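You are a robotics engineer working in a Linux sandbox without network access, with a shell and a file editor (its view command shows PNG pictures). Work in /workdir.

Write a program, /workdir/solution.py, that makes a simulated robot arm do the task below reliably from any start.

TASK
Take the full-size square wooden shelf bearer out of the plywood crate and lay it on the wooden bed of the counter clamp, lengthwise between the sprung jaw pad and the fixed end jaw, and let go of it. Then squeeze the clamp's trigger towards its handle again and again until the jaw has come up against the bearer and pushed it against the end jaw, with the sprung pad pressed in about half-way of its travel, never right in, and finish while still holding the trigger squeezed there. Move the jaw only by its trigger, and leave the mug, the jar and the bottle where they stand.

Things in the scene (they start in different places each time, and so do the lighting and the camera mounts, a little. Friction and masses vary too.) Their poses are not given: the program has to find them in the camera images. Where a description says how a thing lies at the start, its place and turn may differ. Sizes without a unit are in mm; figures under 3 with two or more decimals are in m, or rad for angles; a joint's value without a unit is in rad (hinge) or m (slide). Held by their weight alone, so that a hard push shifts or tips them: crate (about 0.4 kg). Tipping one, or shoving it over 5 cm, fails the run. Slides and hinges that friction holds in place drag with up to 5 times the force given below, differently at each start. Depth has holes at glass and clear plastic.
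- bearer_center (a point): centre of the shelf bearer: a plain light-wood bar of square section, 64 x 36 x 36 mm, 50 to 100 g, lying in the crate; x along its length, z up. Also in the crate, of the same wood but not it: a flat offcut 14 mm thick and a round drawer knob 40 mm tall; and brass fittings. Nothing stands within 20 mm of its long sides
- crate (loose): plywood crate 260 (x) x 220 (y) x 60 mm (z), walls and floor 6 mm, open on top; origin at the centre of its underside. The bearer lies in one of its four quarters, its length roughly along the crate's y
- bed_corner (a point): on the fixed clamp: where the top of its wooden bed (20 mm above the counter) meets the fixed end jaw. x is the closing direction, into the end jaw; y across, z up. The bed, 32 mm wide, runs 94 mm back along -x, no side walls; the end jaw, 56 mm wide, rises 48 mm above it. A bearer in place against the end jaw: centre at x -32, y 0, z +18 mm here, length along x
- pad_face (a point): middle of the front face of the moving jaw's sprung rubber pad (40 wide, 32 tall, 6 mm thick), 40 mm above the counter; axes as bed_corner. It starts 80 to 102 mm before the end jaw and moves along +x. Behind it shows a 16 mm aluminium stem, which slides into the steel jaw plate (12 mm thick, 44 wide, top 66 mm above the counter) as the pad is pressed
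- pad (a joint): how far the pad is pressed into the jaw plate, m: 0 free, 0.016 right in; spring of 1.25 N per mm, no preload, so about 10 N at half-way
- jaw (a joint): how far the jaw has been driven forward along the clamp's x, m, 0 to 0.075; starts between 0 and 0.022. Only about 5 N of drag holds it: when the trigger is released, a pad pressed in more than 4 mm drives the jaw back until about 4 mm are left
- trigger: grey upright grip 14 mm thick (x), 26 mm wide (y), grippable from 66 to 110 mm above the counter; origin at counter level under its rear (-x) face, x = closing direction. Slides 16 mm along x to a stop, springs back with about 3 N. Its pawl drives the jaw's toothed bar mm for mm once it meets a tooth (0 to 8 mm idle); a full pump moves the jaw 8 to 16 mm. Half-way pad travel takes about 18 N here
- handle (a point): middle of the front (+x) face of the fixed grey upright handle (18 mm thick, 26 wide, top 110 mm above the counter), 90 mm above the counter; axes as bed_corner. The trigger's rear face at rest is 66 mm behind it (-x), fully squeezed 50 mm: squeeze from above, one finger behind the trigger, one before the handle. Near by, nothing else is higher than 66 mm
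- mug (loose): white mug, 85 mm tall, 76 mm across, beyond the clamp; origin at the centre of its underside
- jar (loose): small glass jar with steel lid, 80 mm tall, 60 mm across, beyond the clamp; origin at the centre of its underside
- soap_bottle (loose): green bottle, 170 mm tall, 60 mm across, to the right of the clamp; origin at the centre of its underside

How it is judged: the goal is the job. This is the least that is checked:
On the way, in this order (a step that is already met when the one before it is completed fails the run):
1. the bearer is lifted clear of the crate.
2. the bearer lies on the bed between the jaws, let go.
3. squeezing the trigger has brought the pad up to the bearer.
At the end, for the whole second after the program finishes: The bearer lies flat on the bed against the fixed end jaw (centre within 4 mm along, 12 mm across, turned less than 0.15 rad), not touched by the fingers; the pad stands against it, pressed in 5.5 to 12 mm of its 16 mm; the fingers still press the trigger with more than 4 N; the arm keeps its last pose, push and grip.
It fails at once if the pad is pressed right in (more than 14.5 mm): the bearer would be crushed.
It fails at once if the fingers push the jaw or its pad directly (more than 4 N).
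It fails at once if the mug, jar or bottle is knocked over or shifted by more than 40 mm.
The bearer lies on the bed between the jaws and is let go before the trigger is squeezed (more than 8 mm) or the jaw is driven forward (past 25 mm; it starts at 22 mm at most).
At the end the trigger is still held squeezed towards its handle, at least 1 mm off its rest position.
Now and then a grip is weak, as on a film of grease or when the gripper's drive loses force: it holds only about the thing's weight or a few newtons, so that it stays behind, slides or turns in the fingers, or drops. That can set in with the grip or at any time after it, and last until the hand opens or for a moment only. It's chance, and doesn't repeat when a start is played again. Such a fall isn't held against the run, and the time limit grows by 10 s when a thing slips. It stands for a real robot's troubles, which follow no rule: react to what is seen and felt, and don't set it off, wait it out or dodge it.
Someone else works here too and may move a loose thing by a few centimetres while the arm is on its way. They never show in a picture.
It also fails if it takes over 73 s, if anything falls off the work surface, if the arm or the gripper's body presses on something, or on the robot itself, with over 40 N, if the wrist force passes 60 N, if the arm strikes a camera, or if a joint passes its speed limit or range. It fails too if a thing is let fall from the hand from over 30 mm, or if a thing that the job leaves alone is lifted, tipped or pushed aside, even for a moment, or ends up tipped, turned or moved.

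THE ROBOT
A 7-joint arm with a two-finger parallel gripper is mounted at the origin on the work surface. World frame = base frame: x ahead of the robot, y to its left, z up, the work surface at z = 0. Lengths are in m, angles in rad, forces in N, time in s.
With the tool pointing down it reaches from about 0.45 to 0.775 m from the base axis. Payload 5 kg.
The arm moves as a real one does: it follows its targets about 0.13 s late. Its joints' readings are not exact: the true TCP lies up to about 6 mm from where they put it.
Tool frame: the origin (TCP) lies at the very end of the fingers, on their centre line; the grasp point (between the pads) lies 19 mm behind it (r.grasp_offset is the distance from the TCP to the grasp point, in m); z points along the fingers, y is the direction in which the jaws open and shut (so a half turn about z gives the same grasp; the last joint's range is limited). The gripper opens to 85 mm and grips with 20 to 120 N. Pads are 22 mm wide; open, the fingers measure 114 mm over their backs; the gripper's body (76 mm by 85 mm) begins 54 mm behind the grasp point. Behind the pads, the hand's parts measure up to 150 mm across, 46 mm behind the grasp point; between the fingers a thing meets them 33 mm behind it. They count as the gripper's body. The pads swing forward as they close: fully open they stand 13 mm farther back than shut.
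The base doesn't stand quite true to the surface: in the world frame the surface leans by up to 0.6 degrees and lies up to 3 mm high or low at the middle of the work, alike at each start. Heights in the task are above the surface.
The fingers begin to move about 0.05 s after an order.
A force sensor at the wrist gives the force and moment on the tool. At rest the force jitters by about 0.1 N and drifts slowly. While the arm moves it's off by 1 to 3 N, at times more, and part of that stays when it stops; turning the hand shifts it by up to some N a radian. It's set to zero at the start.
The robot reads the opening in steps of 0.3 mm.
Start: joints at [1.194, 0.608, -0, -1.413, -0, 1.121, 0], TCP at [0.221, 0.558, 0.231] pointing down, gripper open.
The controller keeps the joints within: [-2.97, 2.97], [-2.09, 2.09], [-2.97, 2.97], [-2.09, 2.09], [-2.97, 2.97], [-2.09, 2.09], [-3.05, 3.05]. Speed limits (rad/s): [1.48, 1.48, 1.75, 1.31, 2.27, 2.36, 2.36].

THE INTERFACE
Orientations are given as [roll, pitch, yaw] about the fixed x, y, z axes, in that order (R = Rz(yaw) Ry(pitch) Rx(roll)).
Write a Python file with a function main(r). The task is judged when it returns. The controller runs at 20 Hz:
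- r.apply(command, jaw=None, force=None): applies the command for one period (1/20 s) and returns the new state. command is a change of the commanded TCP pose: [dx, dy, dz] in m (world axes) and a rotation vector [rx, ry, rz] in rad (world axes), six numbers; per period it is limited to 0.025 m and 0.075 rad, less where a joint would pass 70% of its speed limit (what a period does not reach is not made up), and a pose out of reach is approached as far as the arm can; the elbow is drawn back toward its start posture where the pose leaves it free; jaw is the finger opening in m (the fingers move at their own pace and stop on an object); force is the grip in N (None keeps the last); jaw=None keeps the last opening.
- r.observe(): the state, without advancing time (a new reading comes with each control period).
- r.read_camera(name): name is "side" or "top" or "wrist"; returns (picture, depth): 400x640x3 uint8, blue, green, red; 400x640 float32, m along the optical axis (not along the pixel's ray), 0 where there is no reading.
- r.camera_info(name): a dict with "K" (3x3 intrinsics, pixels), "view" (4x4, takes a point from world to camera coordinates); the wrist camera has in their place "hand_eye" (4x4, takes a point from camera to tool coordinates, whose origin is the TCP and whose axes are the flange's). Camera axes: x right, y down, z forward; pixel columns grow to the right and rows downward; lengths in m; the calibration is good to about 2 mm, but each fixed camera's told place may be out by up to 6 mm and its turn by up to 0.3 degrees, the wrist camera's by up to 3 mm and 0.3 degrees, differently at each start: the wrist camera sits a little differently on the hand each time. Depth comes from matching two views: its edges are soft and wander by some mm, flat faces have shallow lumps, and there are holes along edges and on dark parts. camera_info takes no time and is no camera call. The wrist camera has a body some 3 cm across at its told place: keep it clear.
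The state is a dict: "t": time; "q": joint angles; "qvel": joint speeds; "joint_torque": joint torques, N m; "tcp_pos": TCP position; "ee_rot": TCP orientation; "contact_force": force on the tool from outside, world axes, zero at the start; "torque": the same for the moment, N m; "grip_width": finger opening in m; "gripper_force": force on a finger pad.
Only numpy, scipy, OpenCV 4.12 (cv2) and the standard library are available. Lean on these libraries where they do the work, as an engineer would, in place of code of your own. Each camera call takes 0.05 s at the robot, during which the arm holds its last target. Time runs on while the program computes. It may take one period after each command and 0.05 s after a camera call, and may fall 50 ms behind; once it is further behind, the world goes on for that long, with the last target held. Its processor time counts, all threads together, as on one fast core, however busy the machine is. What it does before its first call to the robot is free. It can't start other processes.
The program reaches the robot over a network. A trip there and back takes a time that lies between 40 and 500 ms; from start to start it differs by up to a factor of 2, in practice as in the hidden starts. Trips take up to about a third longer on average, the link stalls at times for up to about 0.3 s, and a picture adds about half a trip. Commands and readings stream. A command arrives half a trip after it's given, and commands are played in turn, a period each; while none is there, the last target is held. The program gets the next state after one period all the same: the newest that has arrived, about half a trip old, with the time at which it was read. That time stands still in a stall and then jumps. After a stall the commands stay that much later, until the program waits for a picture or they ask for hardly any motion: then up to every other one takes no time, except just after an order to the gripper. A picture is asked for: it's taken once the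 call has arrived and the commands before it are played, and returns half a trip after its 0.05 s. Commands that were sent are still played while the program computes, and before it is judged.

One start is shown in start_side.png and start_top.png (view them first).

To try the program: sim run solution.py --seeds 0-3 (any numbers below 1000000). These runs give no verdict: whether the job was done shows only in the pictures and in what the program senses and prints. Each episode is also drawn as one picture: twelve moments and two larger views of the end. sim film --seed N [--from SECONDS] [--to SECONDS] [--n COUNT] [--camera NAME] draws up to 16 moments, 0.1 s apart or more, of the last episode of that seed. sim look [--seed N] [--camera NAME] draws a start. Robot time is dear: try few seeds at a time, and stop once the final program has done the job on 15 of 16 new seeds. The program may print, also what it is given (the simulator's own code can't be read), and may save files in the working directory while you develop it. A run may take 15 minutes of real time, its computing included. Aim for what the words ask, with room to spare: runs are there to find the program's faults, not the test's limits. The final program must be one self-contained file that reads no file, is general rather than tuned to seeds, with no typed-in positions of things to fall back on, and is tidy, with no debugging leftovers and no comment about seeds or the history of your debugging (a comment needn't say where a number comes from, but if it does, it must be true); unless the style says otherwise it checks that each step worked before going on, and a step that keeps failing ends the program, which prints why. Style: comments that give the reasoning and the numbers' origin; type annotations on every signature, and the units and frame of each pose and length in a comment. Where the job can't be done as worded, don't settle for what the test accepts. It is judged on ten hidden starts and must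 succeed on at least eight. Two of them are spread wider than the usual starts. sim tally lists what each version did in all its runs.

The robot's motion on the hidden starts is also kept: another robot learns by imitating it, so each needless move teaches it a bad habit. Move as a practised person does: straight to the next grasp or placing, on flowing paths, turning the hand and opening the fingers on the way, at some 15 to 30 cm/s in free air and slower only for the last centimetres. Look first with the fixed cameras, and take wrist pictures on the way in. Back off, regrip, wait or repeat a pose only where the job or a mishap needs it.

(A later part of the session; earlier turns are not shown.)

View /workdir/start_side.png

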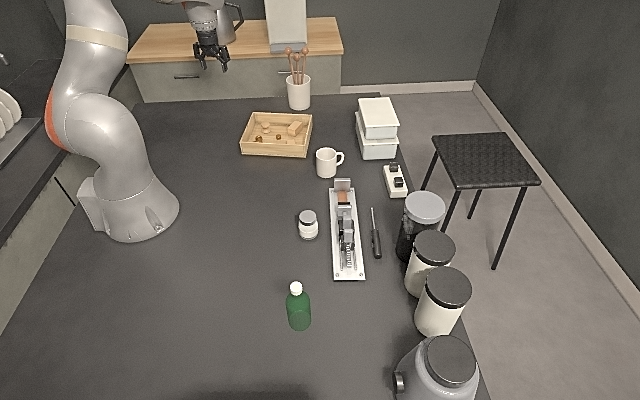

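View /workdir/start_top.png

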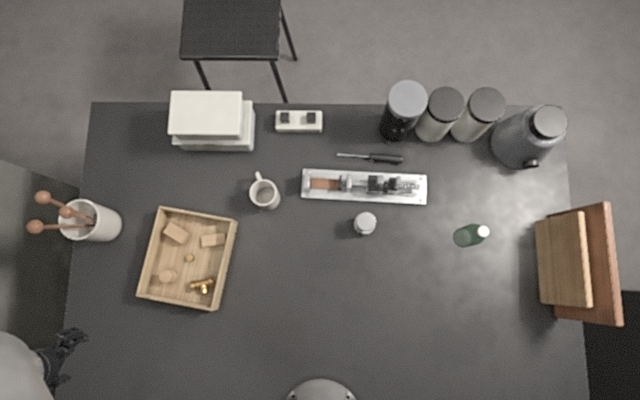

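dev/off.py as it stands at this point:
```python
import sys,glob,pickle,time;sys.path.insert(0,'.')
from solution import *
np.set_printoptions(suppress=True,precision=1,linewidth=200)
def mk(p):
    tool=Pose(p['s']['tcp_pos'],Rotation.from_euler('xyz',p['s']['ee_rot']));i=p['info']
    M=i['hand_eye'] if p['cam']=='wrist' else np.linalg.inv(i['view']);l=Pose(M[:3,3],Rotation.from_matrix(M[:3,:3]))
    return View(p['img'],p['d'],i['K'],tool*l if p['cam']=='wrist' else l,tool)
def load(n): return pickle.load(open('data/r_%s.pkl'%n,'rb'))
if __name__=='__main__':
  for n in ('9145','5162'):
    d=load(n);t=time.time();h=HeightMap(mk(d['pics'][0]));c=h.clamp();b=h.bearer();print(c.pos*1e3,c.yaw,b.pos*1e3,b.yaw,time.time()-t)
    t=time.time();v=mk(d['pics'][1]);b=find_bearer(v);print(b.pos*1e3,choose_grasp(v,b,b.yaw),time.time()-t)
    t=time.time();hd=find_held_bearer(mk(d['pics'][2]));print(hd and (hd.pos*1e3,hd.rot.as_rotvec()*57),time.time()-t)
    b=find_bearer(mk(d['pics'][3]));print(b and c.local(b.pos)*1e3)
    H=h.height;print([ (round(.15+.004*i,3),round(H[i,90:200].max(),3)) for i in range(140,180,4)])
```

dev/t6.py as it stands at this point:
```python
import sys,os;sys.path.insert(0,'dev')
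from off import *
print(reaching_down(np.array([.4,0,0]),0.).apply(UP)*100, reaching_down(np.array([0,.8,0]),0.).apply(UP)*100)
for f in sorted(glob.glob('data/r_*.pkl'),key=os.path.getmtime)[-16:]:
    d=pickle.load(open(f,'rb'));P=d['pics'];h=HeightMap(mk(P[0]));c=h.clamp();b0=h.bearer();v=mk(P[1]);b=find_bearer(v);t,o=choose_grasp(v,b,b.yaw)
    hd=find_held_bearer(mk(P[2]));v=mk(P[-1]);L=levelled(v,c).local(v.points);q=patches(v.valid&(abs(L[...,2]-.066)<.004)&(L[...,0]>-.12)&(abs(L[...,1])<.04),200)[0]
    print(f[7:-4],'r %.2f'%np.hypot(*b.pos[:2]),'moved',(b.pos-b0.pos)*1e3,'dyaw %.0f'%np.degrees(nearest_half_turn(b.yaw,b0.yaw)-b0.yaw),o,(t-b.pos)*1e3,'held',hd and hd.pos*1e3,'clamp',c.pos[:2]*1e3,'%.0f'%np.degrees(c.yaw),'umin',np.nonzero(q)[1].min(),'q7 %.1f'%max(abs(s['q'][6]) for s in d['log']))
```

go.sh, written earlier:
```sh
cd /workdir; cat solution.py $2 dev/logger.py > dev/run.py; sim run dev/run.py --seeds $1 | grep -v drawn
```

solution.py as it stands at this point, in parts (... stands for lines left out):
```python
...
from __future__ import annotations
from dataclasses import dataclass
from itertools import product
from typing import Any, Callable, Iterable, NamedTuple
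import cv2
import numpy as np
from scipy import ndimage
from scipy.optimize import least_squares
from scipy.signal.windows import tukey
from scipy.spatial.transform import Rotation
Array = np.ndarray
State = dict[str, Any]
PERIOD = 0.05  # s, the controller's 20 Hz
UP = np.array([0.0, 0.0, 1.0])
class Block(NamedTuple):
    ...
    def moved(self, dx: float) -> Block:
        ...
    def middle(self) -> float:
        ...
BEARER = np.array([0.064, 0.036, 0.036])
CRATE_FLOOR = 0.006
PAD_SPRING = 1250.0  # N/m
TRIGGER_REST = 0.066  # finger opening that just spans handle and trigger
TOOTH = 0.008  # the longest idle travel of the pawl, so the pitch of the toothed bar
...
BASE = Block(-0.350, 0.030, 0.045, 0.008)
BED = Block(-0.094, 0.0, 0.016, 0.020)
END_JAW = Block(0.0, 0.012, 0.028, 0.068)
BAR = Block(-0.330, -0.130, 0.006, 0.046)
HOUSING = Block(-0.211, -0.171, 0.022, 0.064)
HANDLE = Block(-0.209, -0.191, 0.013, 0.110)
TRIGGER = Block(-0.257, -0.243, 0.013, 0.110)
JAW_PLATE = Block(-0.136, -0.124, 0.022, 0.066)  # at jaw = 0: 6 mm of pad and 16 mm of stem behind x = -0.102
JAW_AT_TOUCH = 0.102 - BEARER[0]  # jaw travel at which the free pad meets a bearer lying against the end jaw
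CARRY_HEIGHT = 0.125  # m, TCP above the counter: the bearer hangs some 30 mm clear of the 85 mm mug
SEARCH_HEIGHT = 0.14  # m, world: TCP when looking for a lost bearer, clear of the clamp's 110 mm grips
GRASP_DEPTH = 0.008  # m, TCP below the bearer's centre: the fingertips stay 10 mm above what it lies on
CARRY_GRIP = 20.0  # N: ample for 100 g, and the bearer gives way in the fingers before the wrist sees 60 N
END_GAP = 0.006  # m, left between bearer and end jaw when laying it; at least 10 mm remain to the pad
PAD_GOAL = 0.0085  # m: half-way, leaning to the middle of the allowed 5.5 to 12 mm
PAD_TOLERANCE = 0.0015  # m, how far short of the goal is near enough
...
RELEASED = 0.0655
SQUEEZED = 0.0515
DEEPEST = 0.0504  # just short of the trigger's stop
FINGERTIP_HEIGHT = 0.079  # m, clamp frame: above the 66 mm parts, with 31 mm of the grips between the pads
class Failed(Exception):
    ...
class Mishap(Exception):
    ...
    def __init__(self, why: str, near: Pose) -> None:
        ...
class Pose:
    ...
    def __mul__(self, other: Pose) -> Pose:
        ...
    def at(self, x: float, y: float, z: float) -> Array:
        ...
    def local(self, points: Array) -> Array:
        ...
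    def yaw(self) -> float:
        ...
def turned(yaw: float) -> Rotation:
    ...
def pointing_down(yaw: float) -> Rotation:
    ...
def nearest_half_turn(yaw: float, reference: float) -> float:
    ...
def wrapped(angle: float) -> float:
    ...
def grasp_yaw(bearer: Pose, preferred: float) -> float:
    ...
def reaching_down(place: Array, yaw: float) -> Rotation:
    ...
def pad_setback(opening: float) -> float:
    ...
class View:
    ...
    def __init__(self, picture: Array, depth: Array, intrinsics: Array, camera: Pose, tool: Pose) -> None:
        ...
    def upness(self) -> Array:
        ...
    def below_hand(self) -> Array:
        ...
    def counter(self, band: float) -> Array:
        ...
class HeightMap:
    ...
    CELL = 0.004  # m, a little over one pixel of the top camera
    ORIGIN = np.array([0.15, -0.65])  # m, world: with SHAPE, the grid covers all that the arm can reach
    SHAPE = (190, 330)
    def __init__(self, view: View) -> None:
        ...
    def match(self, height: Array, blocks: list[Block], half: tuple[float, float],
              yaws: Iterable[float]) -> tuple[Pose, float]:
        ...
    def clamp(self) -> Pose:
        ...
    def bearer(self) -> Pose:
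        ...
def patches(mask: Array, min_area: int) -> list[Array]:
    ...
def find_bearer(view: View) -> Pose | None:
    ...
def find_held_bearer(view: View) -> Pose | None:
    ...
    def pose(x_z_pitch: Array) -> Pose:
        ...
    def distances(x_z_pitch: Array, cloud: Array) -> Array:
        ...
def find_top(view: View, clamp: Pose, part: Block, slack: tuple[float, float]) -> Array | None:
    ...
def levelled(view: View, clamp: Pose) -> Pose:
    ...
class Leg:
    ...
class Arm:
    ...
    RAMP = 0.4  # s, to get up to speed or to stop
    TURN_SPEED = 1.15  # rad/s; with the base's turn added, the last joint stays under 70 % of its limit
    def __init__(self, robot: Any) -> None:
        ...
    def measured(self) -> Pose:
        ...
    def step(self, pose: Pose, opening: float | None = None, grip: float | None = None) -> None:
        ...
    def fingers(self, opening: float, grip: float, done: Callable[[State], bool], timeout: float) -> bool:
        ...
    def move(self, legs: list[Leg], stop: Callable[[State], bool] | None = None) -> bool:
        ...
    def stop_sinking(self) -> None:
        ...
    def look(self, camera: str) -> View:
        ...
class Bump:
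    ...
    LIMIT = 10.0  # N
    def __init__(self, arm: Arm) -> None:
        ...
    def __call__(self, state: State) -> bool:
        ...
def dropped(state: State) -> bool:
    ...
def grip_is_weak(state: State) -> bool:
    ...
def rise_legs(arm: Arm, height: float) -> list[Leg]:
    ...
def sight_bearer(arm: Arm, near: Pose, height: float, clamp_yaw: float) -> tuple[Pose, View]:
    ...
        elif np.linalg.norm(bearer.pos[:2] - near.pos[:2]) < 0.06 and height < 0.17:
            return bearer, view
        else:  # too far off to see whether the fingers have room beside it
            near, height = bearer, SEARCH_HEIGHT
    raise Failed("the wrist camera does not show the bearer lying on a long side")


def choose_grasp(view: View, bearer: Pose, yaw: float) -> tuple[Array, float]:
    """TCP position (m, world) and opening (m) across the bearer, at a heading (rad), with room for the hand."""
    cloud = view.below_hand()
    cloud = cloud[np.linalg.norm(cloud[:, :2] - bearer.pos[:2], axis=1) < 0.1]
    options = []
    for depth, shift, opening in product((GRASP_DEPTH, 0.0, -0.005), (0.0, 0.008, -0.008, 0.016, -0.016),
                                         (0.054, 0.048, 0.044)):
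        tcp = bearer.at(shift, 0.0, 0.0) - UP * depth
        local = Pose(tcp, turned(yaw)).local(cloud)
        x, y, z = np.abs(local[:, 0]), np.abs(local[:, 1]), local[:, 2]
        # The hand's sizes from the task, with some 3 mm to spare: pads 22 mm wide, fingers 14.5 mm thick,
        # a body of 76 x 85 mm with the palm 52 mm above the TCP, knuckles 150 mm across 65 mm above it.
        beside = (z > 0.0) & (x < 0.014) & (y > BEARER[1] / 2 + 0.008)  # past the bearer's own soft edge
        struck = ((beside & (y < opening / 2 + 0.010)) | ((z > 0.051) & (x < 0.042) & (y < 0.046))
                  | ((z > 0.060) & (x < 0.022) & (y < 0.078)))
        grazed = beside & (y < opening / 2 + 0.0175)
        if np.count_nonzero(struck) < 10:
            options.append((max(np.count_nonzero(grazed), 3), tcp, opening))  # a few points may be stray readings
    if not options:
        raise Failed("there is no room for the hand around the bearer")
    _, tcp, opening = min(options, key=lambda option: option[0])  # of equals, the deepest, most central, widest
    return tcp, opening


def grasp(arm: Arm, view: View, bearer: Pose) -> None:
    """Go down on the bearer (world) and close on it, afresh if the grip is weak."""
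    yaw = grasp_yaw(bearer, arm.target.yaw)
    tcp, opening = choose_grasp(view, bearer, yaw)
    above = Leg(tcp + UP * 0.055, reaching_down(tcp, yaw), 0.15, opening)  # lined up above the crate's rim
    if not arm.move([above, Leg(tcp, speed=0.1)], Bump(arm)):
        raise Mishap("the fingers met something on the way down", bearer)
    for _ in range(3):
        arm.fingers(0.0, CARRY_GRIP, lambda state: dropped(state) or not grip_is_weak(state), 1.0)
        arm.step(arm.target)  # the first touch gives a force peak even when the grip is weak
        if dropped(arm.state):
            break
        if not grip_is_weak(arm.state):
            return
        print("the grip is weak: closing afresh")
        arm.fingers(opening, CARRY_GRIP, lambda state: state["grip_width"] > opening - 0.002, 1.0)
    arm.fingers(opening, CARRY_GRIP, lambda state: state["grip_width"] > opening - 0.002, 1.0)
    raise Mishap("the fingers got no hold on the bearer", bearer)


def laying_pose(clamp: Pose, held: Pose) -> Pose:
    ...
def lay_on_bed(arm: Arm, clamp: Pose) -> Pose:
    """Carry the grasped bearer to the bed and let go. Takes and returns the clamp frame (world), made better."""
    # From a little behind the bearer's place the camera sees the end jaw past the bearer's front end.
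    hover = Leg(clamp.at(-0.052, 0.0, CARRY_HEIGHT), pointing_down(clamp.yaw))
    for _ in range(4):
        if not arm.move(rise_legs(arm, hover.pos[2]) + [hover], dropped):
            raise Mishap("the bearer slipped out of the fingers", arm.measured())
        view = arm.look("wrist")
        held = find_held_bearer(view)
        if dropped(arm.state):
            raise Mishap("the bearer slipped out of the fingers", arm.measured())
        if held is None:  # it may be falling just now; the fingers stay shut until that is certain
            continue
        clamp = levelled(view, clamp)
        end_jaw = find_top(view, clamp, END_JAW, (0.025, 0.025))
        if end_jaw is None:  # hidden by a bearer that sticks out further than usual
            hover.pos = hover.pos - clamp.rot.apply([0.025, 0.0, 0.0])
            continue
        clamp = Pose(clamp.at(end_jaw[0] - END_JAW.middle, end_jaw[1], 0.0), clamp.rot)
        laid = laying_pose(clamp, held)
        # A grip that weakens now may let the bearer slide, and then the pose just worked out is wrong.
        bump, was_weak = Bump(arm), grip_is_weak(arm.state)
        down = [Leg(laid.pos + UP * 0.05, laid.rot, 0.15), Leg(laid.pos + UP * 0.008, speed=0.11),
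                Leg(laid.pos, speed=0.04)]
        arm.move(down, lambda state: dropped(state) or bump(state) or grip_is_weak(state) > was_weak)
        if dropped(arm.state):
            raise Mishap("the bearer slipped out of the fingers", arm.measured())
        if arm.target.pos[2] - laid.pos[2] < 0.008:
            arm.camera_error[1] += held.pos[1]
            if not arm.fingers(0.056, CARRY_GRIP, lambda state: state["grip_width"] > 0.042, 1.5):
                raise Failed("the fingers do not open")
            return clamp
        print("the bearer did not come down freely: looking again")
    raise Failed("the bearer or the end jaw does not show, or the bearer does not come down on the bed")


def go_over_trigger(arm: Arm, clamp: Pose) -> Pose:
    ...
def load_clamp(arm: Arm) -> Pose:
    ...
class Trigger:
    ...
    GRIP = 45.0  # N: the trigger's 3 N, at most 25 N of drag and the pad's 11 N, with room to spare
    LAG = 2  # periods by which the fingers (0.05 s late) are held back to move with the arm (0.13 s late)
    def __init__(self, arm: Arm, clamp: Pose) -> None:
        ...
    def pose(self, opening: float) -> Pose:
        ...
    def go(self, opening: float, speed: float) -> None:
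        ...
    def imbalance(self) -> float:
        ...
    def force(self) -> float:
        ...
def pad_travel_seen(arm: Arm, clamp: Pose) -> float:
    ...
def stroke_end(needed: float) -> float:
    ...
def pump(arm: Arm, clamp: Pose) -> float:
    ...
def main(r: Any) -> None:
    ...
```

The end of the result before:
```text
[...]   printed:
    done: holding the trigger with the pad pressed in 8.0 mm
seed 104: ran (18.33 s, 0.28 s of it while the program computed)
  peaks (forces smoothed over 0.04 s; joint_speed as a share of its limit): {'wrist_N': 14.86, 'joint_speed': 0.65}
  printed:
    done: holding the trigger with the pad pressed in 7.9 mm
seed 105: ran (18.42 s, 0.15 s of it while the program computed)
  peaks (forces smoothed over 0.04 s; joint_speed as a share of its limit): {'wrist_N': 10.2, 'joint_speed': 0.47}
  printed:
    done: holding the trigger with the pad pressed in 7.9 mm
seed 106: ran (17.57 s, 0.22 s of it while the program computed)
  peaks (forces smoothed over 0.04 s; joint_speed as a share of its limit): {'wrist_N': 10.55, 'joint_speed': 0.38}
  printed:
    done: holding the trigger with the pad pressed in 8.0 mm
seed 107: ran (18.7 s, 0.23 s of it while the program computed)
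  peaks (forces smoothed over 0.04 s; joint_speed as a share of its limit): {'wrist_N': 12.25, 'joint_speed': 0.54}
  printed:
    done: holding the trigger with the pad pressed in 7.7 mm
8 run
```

```bash
cd /workdir; sim film --seed 102 --from 1.5 --to 3.76 --n 12 --camera wrist; sim film --seed 102 --from 0 --to 3.76 --n 12 --camera top
```

View /workdir/pics/part_4_102.png

View /workdir/pics/part_5_102.png

```text
picture: /workdir/pics/part_4_102.png
picture: /workdir/pics/part_5_102.png
```

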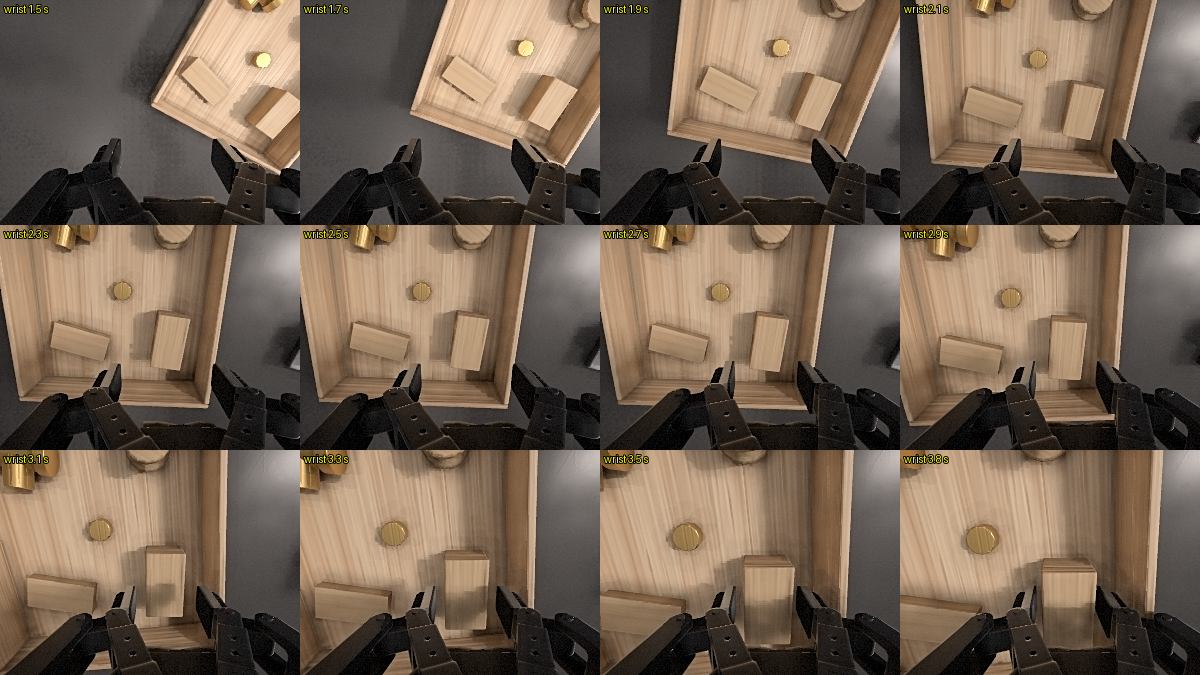

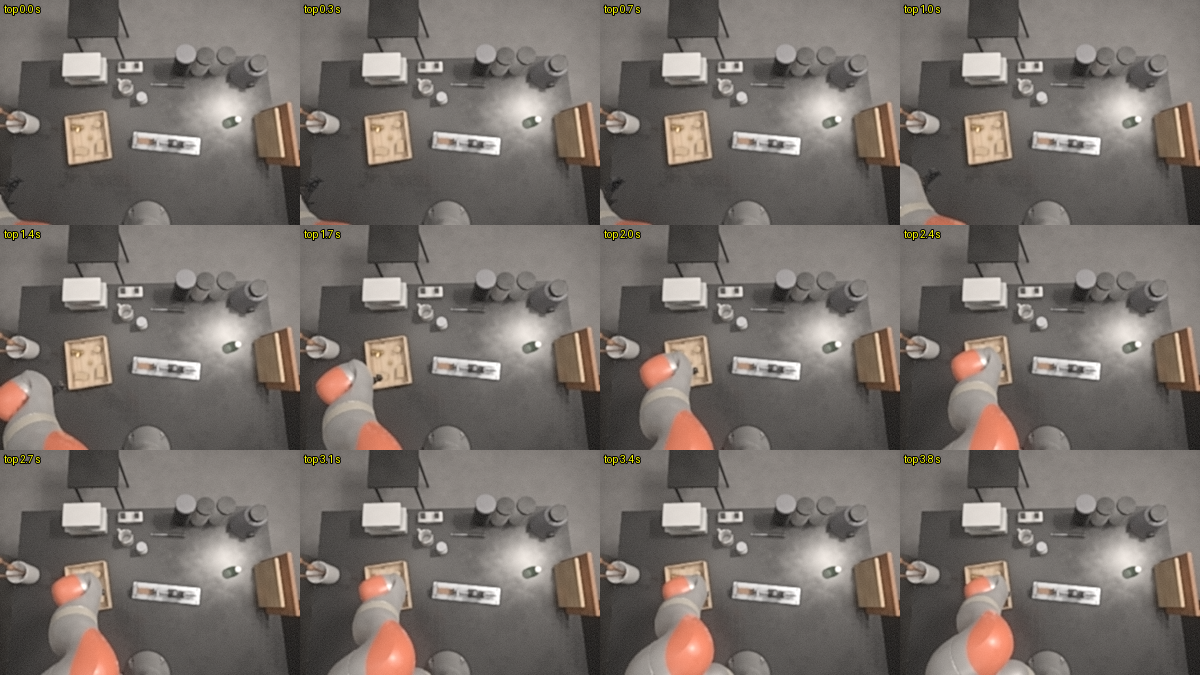

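```bash
cd /workdir; cat > dev/d4.py <<'E'


_m0=main
class _P:
    def __init__(s,r): s.r=r
    def __getattr__(s,a): return getattr(s.r,a)
    def apply(s,c,jaw=None,force=None):
        st=s.r.apply(c,jaw=jaw,force=force)
        if 3.2<st['t']<4.3: print('%.2f'%st['t'],jaw,'dz %.1f w %.1f Fg %.1f'%(c[2]*1e3,st['grip_width']*1e3,st['gripper_force']),st['contact_force'].round(1),(st['tcp_pos']*1e3).round(1),st['q'][3].round(3),flush=True)
        if st['t']>4.5: raise Failed('enough')
        return st
def main(r): _m0(_P(r))
E
bash dev/go.sh 102 dev/d4.py
```

```text
seed 102: stopped at 3.69 s: the force at the wrist passed 60 N (3.69 s, 0.24 s of it while the program computed)
  peaks (forces smoothed over 0.04 s; joint_speed as a share of its limit): {'wrist_N': 63.95, 'joint_speed': 0.39}
  printed:
    3.23 None dz -4.8 w 48.1 Fg 0.0 [-0.2 -0.1 -0.1] [425.  245.9  50. ] -1.858
    3.28 None dz -4.3 w 48.1 Fg 0.0 [-0.5  1.   0.4] [425.  245.9  44.2] -1.857
    3.32 None dz -3.5 w 48.1 Fg 0.0 [ 0.3 -0.1 -0.1] [425.  245.9  40.9] -1.857
    3.38 None dz -2.5 w 48.1 Fg 0.0 [ 0.4  0.5 -0.5] [425.  245.9  34.4] -1.856
    3.43 None dz -1.5 w 48.1 Fg 0.0 [-0.2  0.8 -0.5] [425.  245.9  29.9] -1.855
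    3.48 None dz -0.7 w 48.1 Fg 0.0 [-0.6  1.1 -0.7] [425.  245.9  26.6] -1.855
    3.52 None dz -0.2 w 48.1 Fg 0.0 [-0.2  0.3 -1.2] [425.  245.8  23.3] -1.854
    3.58 0.0 dz 0.0 w 48.1 Fg 2.0 [-0.4 -0.8  3.8] [424.9 245.8  20.5] -1.853
    3.63 0.0 dz 0.0 w 48.1 Fg 21.0 [-6.6 -5.9 50.3] [425.1 245.7  19.3] -1.853
1 run
```

```bash
cd /workdir; cat > dev/t10.py <<'E'
import sys,os;sys.path.insert(0,'dev')
from off import *
rows=[]
for k in (1,2):
  im=np.zeros((450,900,3),'u1');allp=[]
  for n in ('4940','9478','1689','350'):
    p=load(n)['pics'][k];v=mk(p);ok=v.valid&(cv2.erode((v.tool.local(v.points)[...,2]<.003).astype('u1'),np.ones((7,7)))>0)&~v.wood
    L=v.tool.local(v.points[ok])*1e3;allp.append(L)
  L=np.vstack(allp);w=p['s']['grip_width']*1e3;print('w',w)
  for z in range(0,80,4):
    m=(-L[:,2]>z)&(-L[:,2]<=z+4)
    if m.sum()>20: print(z,'out-w/2 L %.1f R %.1f'%(-np.percentile(L[m,1],.5)-w/2,np.percentile(L[m,1],99.5)-w/2),'x %.1f'%np.percentile(L[m,0],98))
  im[np.clip((420+L[:,2]*5).astype(int),0,449),np.clip((450+L[:,1]*5).astype(int),0,899)]=255;rows.append(im)
cv2.imwrite('pics/a.png',np.vstack(rows))
E
python3 dev/t10.py
```

View /workdir/pics/a.png

```text
w 69.93
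8 out-w/2 L -69.3 R 0.5 x 9.4
12 out-w/2 L 1.2 R 1.1 x 12.5
16 out-w/2 L 12.1 R 1.0 x 12.5
20 out-w/2 L 12.2 R 1.4 x 12.7
24 out-w/2 L 12.9 R 7.4 x 11.7
28 out-w/2 L 12.4 R 10.4 x 12.1
32 out-w/2 L 12.4 R 11.8 x 11.8
36 out-w/2 L 11.6 R 10.9 x 12.6
40 out-w/2 L 10.4 R 7.8 x 12.9
44 out-w/2 L 20.6 R 24.3 x 13.5
48 out-w/2 L 26.6 R 25.2 x 15.5
52 out-w/2 L 28.7 R 27.4 x 15.4
56 out-w/2 L 30.0 R 30.1 x 15.2
60 out-w/2 L 30.1 R 30.5 x 14.4
64 out-w/2 L 30.8 R 30.4 x 15.6
68 out-w/2 L 31.6 R 28.4 x 19.2
72 out-w/2 L 31.3 R 24.4 x 19.3
76 out-w/2 L 31.8 R 21.2 x 19.3
w 35.64
8 out-w/2 L 10.8 R 9.0 x 13.4
12 out-w/2 L 13.0 R 11.3 x 13.7
16 out-w/2 L 12.7 R 12.3 x 13.7
20 out-w/2 L 12.6 R 13.4 x 13.6
24 out-w/2 L 13.1 R 12.5 x 13.6
28 out-w/2 L 13.0 R 11.1 x 13.5
32 out-w/2 L 36.2 R 10.4 x 13.4
36 out-w/2 L 37.3 R 22.7 x 13.5
40 out-w/2 L 36.4 R 28.3 x 15.1
44 out-w/2 L 34.3 R 31.4 x 15.8
48 out-w/2 L 32.8 R 33.3 x 15.2
52 out-w/2 L 32.4 R 32.5 x 14.6
56 out-w/2 L 33.3 R 34.1 x 14.4
60 out-w/2 L 35.4 R 35.3 x 16.6
64 out-w/2 L 37.6 R 37.4 x 19.1
68 out-w/2 L 38.9 R 39.7 x 19.4
72 out-w/2 L 40.3 R 39.3 x 19.2
76 out-w/2 L 42.3 R 37.6 x 19.3
```

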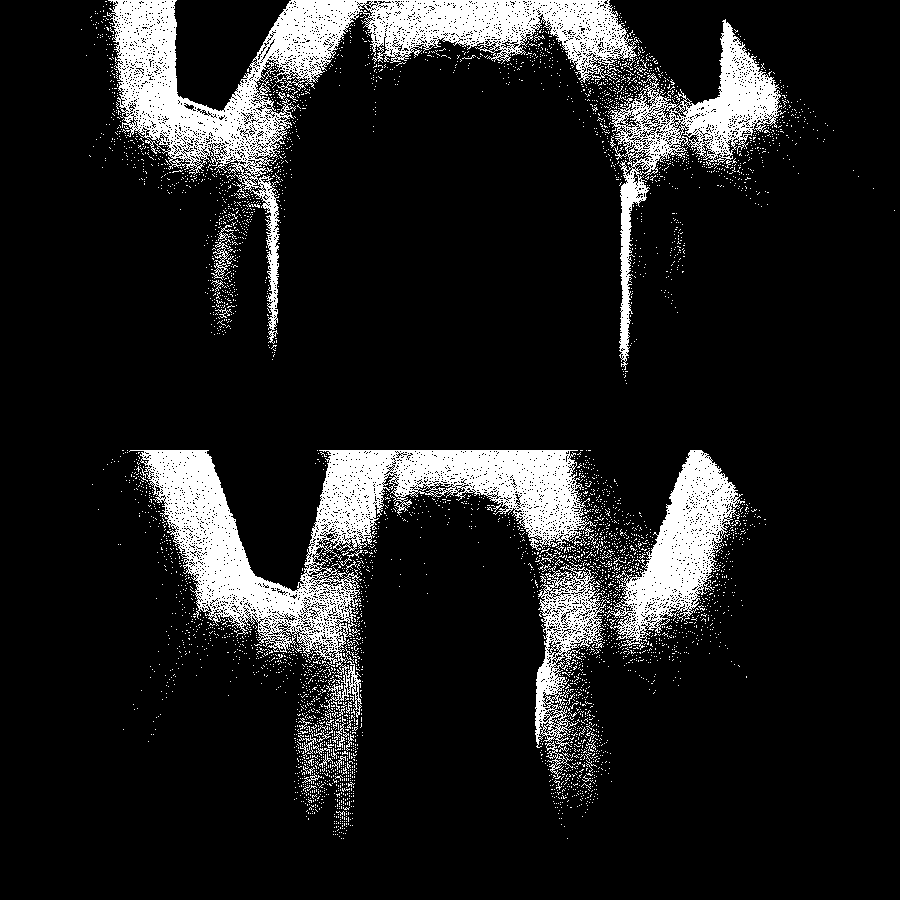

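```bash
cd /workdir; python3 - <<'E'
s=open('solution.py').read()
def rep(a,b):
    global s
    assert s.count(a)==1,a
    s=s.replace(a,b)
a=s.index("def choose_grasp(");b=s.index("def grasp(arm")
s=s[:a]+'''def in_the_way(points: Array, opening: float) -> tuple[int, int]:
    """How many points the hand would strike, and how many graze, coming down round the bearer at an opening (m).

    points: m, from the TCP at the end of the descent; x along the bearer, z up.
    """
    x, y, z = np.abs(points[:, 0]), np.abs(points[:, 1]), points[:, 2]
    behind_pad = y - opening / 2
    beside = y > BEARER[1] / 2 + 0.008  # past the bearer's own soft edge
    # All with some 3 mm to spare. From the task: pads 22 mm wide, fingers 14.5 mm thick, a body of 76 x 85 mm
    # with the palm 52 mm above the TCP, knuckles 150 mm across 65 mm above it. From wrist pictures: each
    # finger's elbow flares out from 38 mm above the TCP, to 32 mm behind its pad at 50 mm.
    finger = beside & (z > 0.0) & (x < 0.014)
    elbow = beside & (z > np.interp(behind_pad, [0.016, 0.035], [0.034, 0.045])) & (x < 0.019) & (behind_pad < 0.036)
    body = ((z > 0.051) & (x < 0.042) & (y < 0.046)) | ((z > 0.060) & (x < 0.022) & (y < 0.078))
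    return (np.count_nonzero((finger & (behind_pad < 0.010)) | elbow | body),
            np.count_nonzero(finger & (behind_pad < 0.0175)))


def choose_grasp(view: View, bearer: Pose, yaw: float) -> tuple[Array, float]:
    """TCP position (m, world) and opening (m) across the bearer, at a heading (rad), with room for the hand."""
    cloud = view.below_hand()
    cloud = cloud[np.linalg.norm(cloud[:, :2] - bearer.pos[:2], axis=1) < 0.1]
    options = []
    for shift, lift, opening in product((0.0, 0.008, -0.008, 0.016, -0.016), (0.0, 0.004, 0.008, 0.013),
                                        (0.054, 0.049, 0.044)):
        tcp = bearer.at(shift, 0.0, 0.0) + UP * (lift - GRASP_DEPTH)
        struck, grazed = in_the_way(Pose(tcp, turned(yaw)).local(cloud), opening)
        if struck < 4:  # so few points are stray readings
            awkwardness = 1.5 * abs(shift) + lift - opening  # central, deep and wide is best
            options.append(((max(grazed, 3), awkwardness), tcp, opening))
    if not options:
        raise Failed("there is no room for the hand around the bearer")
    _, tcp, opening = min(options, key=lambda option: option[0])
    return tcp, opening


'''+s[b:]
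rep("[above, Leg(tcp, speed=0.1)], Bump(arm)","[above, Leg(tcp + UP * 0.007, speed=0.11), Leg(tcp, speed=0.04)], Bump(arm)")
rep('''            if not arm.fingers(0.056, CARRY_GRIP''','''            # 7 mm clear on either side and no wider, as the mug or the jar may stand close by.
            if not arm.fingers(0.050, CARRY_GRIP''')
open('solution.py','w').write(s)
E
awk 'length>120' solution.py; sed -i 's/\[-16:\]/[-30:]/; s/;v=mk(P\[-1\]).*$//; s/,.umin.,np.nonzero(q)\[1\].min()//' dev/t6.py; python3 dev/t6.py | cut -c1-75; sim run solution.py --seeds 102 | grep -v drawn
```

```text
[-10.   -0.  -99.5] [  0.    8.3 -99.7]
350 r 0.55 moved [ 1.9 -0.  -0.6] dyaw -0 0.054 [ 0.  0. -8.] held [ 0.4 -0
5162 r 0.59 moved [  9.3 -17.1   2.8] dyaw 7 0.054 [ 0.  0. -8.] held [ 1.5
1689 r 0.59 moved [-2.5 -6.7 -2.2] dyaw 4 0.054 [ 0.  0. -8.] held [ 0.4 -0
4940 r 0.45 moved [ 5.  -2.1 -0.4] dyaw 4 0.054 [ 0.  0. -8.] held [-0.2 -0
3476 r 0.52 moved [ 4.3 -3.4  8.5] dyaw 0 0.049 [0. 0. 0.] held [ 0.1 -1.1 
9478 r 0.55 moved [-0.2 -3.8 12.3] dyaw 14 0.054 [ 0.  0. -8.] held [ 0.3  
4896 r 0.56 moved [ 0.2 -7.3  2. ] dyaw 8 0.054 [ 0.  0. -4.] held None cla
3599 r 0.54 moved [11.9 -4.   0.7] dyaw 1 0.054 [0. 0. 0.] held None clamp 
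4196 r 0.56 moved [ 7.4 -1.4 -0.7] dyaw -0 0.054 [ 0.  0. -8.] held None cl
7517 r 0.43 moved [ 9.8 -7.  -2.3] dyaw 1 0.054 [ 0.  0. -8.] held [-4.4  1
5451 r 0.51 moved [ 3.3 -0.6  5.5] dyaw 8 0.054 [ 0.  0. -8.] held None cla
5534 r 0.63 moved [ 10.1 -10.4  -5.3] dyaw -0 0.054 [ 0.  0. -4.] held None
7344 r 0.58 moved [ 0.4 -2.1 -5.5] dyaw 7 0.054 [ 0.  0. -8.] held [-1.2 -2
3049 r 0.51 moved [  0.3 -14.1  -5.4] dyaw 10 0.054 [ 0.  0. -8.] held None
6574 r 0.62 moved [ 5.1 -0.2 -2.2] dyaw 0 0.054 [ 0.  0. -8.] held None cla
9740 r 0.45 moved [ 0.1  0.8 -2.3] dyaw 3 0.054 [ 0.  0. -8.] held None cla
2512 r 0.62 moved [ 4.5 -3.4 10.9] dyaw -3 0.054 [ 0.  0. -8.] held [-0.2  
3999 r 0.53 moved [13.7 -9.2  6.4] dyaw 6 0.044 [0. 0. 0.] held [-2.1 -2.5 
2624 r 0.70 moved [ 7.2  0.7 -5. ] dyaw 6 0.054 [ 0.  0. -8.] held None cla
1584 r 0.58 moved [ 5.1 -2.2  7.4] dyaw 4 0.054 [ 0.  0. -8.] held [-0.3 -0
3910 r 0.54 moved [-3.5 -6.1  7. ] dyaw -7 0.054 [ 0.  0. -8.] held [ 0.3  
6347 r 0.46 moved [  6.3 -12.9   3.7] dyaw 1 0.049 [0. 0. 0.] held [ 0.5 -0
9145 r 0.47 moved [-1.9 -9.   3.4] dyaw 7 0.054 [ 0.  0. -4.] held [-0.8  0
seed 102: ran (18.33 s, 0.16 s of it while the program computed)
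  peaks (forces smoothed over 0.04 s; joint_speed as a share of its limit): {'wrist_N': 18.15, 'joint_speed': 0.61}
  printed:
    done: holding the trigger with the pad pressed in 8.0 mm
1 run
```

```bash
cd /workdir; sim run solution.py --seeds 200-207 | grep -v -e drawn -e printed; sim run solution.py --seeds 208-215 | grep -v -e drawn -e printed; ls -t pics | head -17
```

```text
seed 200: ran (21.39 s, 0.23 s of it while the program computed)
  peaks (forces smoothed over 0.04 s; joint_speed as a share of its limit): {'wrist_N': 11.04, 'joint_speed': 0.34}
    the bearer slipped out of the fingers: picking it up again
    done: holding the trigger with the pad pressed in 7.6 mm
seed 201: ran (18.47 s, 0.25 s of it while the program computed)
  peaks (forces smoothed over 0.04 s; joint_speed as a share of its limit): {'wrist_N': 13.29, 'joint_speed': 0.4}
    done: holding the trigger with the pad pressed in 7.7 mm
seed 202: ran (19.0 s, 0.24 s of it while the program computed)
  peaks (forces smoothed over 0.04 s; joint_speed as a share of its limit): {'wrist_N': 14.07, 'joint_speed': 0.52}
    done: holding the trigger with the pad pressed in 8.0 mm
seed 203: ran (20.07 s, 0.49 s of it while the program computed)
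  peaks (forces smoothed over 0.04 s; joint_speed as a share of its limit): {'wrist_N': 18.07, 'joint_speed': 0.56}
    done: holding the trigger with the pad pressed in 7.7 mm
seed 204: ran (19.89 s, 0.34 s of it while the program computed)
  peaks (forces smoothed over 0.04 s; joint_speed as a share of its limit): {'wrist_N': 11.28, 'joint_speed': 0.36}
    done: holding the trigger with the pad pressed in 7.9 mm
seed 205: ran (18.42 s, 0.15 s of it while the program computed)
  peaks (forces smoothed over 0.04 s; joint_speed as a share of its limit): {'wrist_N': 12.28, 'joint_speed': 0.36}
    done: holding the trigger with the pad pressed in 8.0 mm
seed 206: ran (17.82 s, 0.27 s of it while the program computed)
  peaks (forces smoothed over 0.04 s; joint_speed as a share of its limit): {'wrist_N': 13.36, 'joint_speed': 0.57}
    done: holding the trigger with the pad pressed in 8.0 mm
seed 207: ran (17.17 s, 0.16 s of it while the program computed)
  peaks (forces smoothed over 0.04 s; joint_speed as a share of its limit): {'wrist_N': 15.47, 'joint_speed': 0.57}
    done: holding the trigger with the pad pressed in 8.0 mm
8 run
seed 208: ran (16.47 s, 0.38 s of it while the program computed)
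  peaks (forces smoothed over 0.04 s; joint_speed as a share of its limit): {'wrist_N': 12.0, 'joint_speed': 0.63}
    done: holding the trigger with the pad pressed in 7.8 mm
seed 209: ran (22.69 s, 0.46 s of it while the program computed)
  peaks (forces smoothed over 0.04 s; joint_speed as a share of its limit): {'wrist_N': 27.03, 'joint_speed': 0.45}
    the bearer slipped out of the fingers: picking it up again
    done: holding the trigger with the pad pressed in 7.8 mm
seed 210: ran (19.57 s, 0.12 s of it while the program computed)
  peaks (forces smoothed over 0.04 s; joint_speed as a share of its limit): {'wrist_N': 12.98, 'joint_speed': 0.43}
    done: holding the trigger with the pad pressed in 7.9 mm
seed 211: ran (20.42 s, 0.32 s of it while the program computed)
  peaks (forces smoothed over 0.04 s; joint_speed as a share of its limit): {'wrist_N': 12.49, 'joint_speed': 0.52}
    done: holding the trigger with the pad pressed in 7.9 mm
seed 212: ran (19.01 s, 0.18 s of it while the program computed)
  peaks (forces smoothed over 0.04 s; joint_speed as a share of its limit): {'wrist_N': 14.52, 'joint_speed': 0.51}
    done: holding the trigger with the pad pressed in 7.7 mm
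seed 213: ran (18.27 s, 0.17 s of it while the program computed)
  peaks (forces smoothed over 0.04 s; joint_speed as a share of its limit): {'wrist_N': 12.6, 'joint_speed': 0.36}
    done: holding the trigger with the pad pressed in 7.7 mm
seed 214: ran (18.31 s, 0.19 s of it while the program computed)
  peaks (forces smoothed over 0.04 s; joint_speed as a share of its limit): {'wrist_N': 16.58, 'joint_speed': 0.39}
    done: holding the trigger with the pad pressed in 8.0 mm
seed 215: ran (18.22 s, 0.31 s of it while the program computed)
  peaks (forces smoothed over 0.04 s; joint_speed as a share of its limit): {'wrist_N': 22.02, 'joint_speed': 0.43}
    done: holding the trigger with the pad pressed in 7.7 mm
8 run
film_68_215.png
film_68_214.png
film_68_213.png
film_68_212.png
film_68_211.png
film_68_210.png
film_68_209.png
film_68_208.png
film_60_207.png
film_60_206.png
film_60_205.png
film_60_204.png
film_60_203.png
film_60_202.png
film_60_201.png
film_60_200.png
film_52_102.png
```

```bash
cd /workdir; python3 - <<'E'
import cv2,glob,numpy as np
fs=sorted(glob.glob('pics/film_6[08]_2*.png'),key=lambda f:f[-7:]);t=[]
for f in fs:
    im=cv2.imread(f);a=cv2.resize(im[780:1020,760:1080],None,fx=1.25,fy=1.25,interpolation=cv2.INTER_CUBIC);b=im[780:1080,:160]
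    x=np.hstack([b,a]);cv2.putText(x,f[-7:-4],(5,20),0,.7,(0,255,255),2);t.append(x)
cv2.imwrite('pics/a.png',np.vstack([np.hstack(t[i:i+4]) for i in range(0,16,4)]))
E
sim tally | tail -8; sim film --seed 209 --from 3 --to 12 --n 16 --camera wrist; sim film --seed 200 --from 3 --to 10 --n 12 --camera wrist; grep -n 'print(' solution.py
```

View /workdir/pics/a.png

View /workdir/pics/part_6_209.png

View /workdir/pics/part_7_200.png

```text
version 9, dev/run.py: 3 runs, on seeds 0,6,24; peak wrist force 18 N, highest fall 0 mm, largest shift of a thing to be left alone 0 mm
version 10, dev/run.py: 1 runs, on seeds 22; peak wrist force 5 N, highest fall 86 mm, largest shift of a thing to be left alone 0 mm
version 11, dev/run.py: 1 runs, on seeds 0; peak wrist force 18 N, highest fall 0 mm, largest shift of a thing to be left alone 0 mm
version 12, dev/run.py: 3 runs, on seeds 30-32; peak wrist force 18 N, highest fall 1 mm, largest shift of a thing to be left alone 0 mm
version 13, dev/run.py: 1 runs, on seeds 0; peak wrist force 18 N, highest fall 0 mm, largest shift of a thing to be left alone 0 mm
version 14, solution.py: 8 runs, on seeds 100-107; peak wrist force 62 N, highest fall 1 mm, largest shift of a thing to be left alone 0 mm
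version 15, dev/run.py: 1 runs, on seeds 102; peak wrist force 64 N, highest fall 0 mm, largest shift of a thing to be left alone 0 mm
version 16, solution.py as it stands: 17 runs, on seeds 102,200-215; peak wrist force 27 N, highest fall 0 mm, largest shift of a thing to be left alone 0 mm
picture: /workdir/pics/part_6_209.png
picture: /workdir/pics/part_7_200.png
562:        print("the grip is weak: closing afresh")
612:        print("the bearer did not come down freely: looking again")
652:            print(f"{mishap}: picking it up again")
733:            print("the grip on the trigger is weak: taking hold afresh")
768:        print(f"stopped: {failure}")
770:        print(f"done: holding the trigger with the pad pressed in {travel * 1000:.1f} mm")
```

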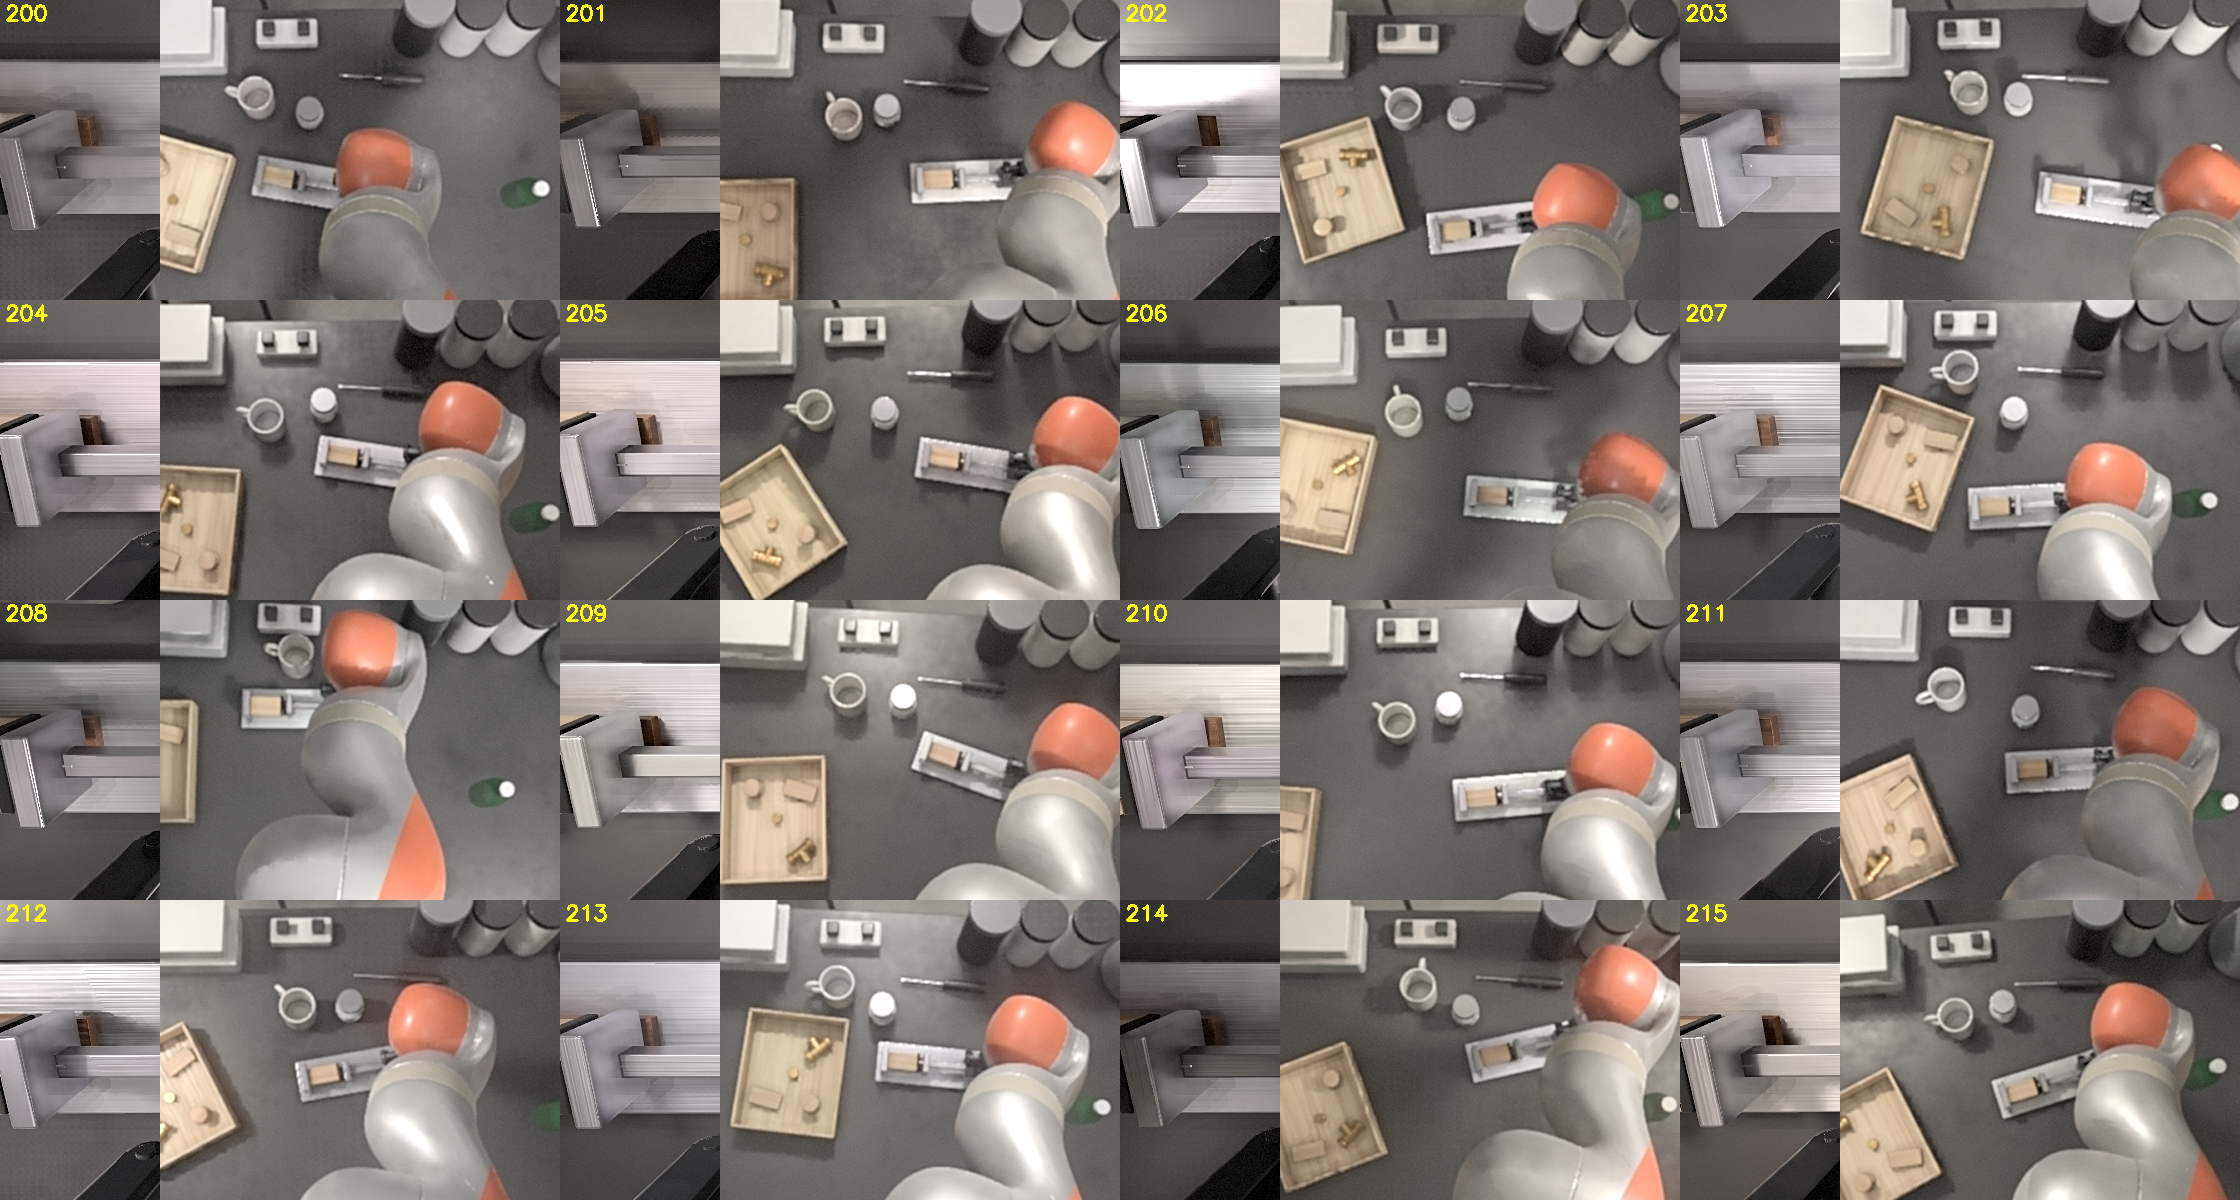

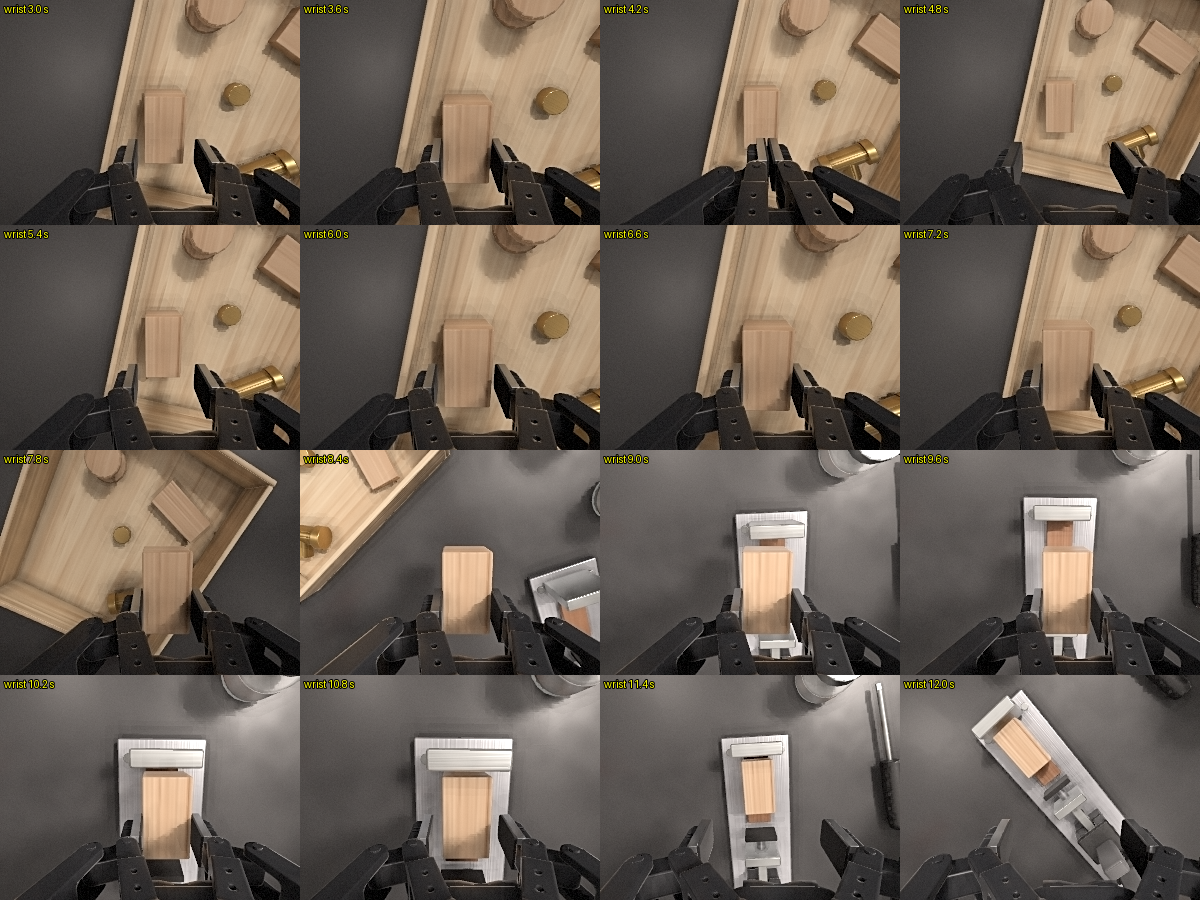

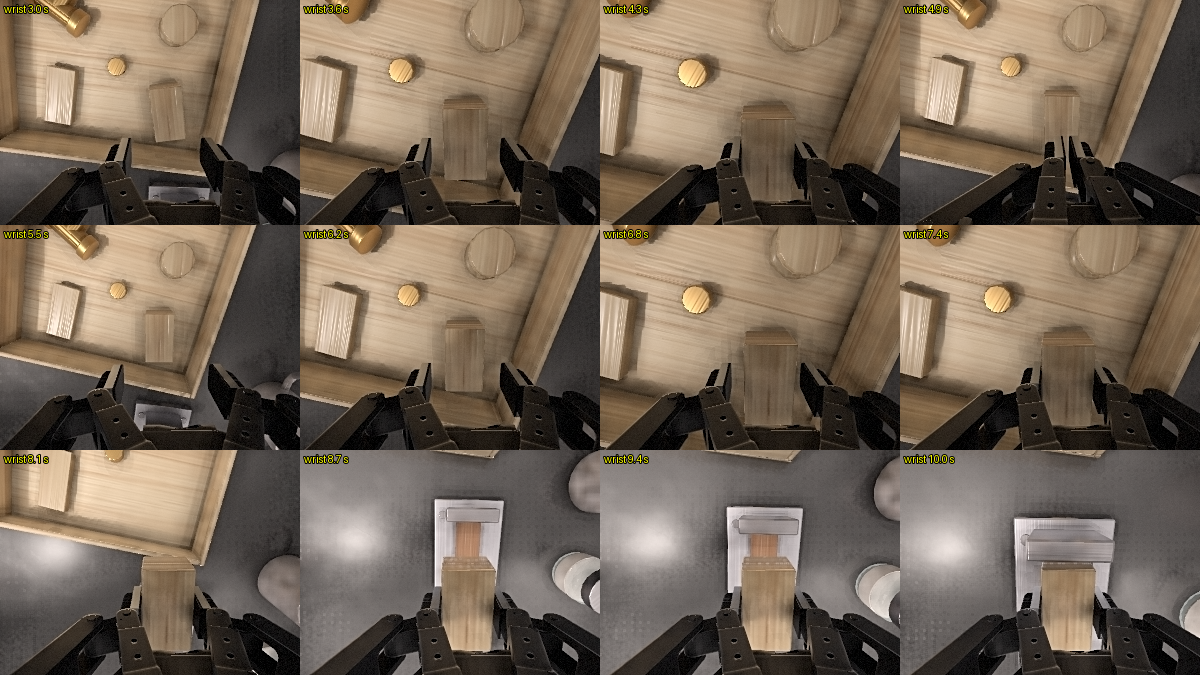

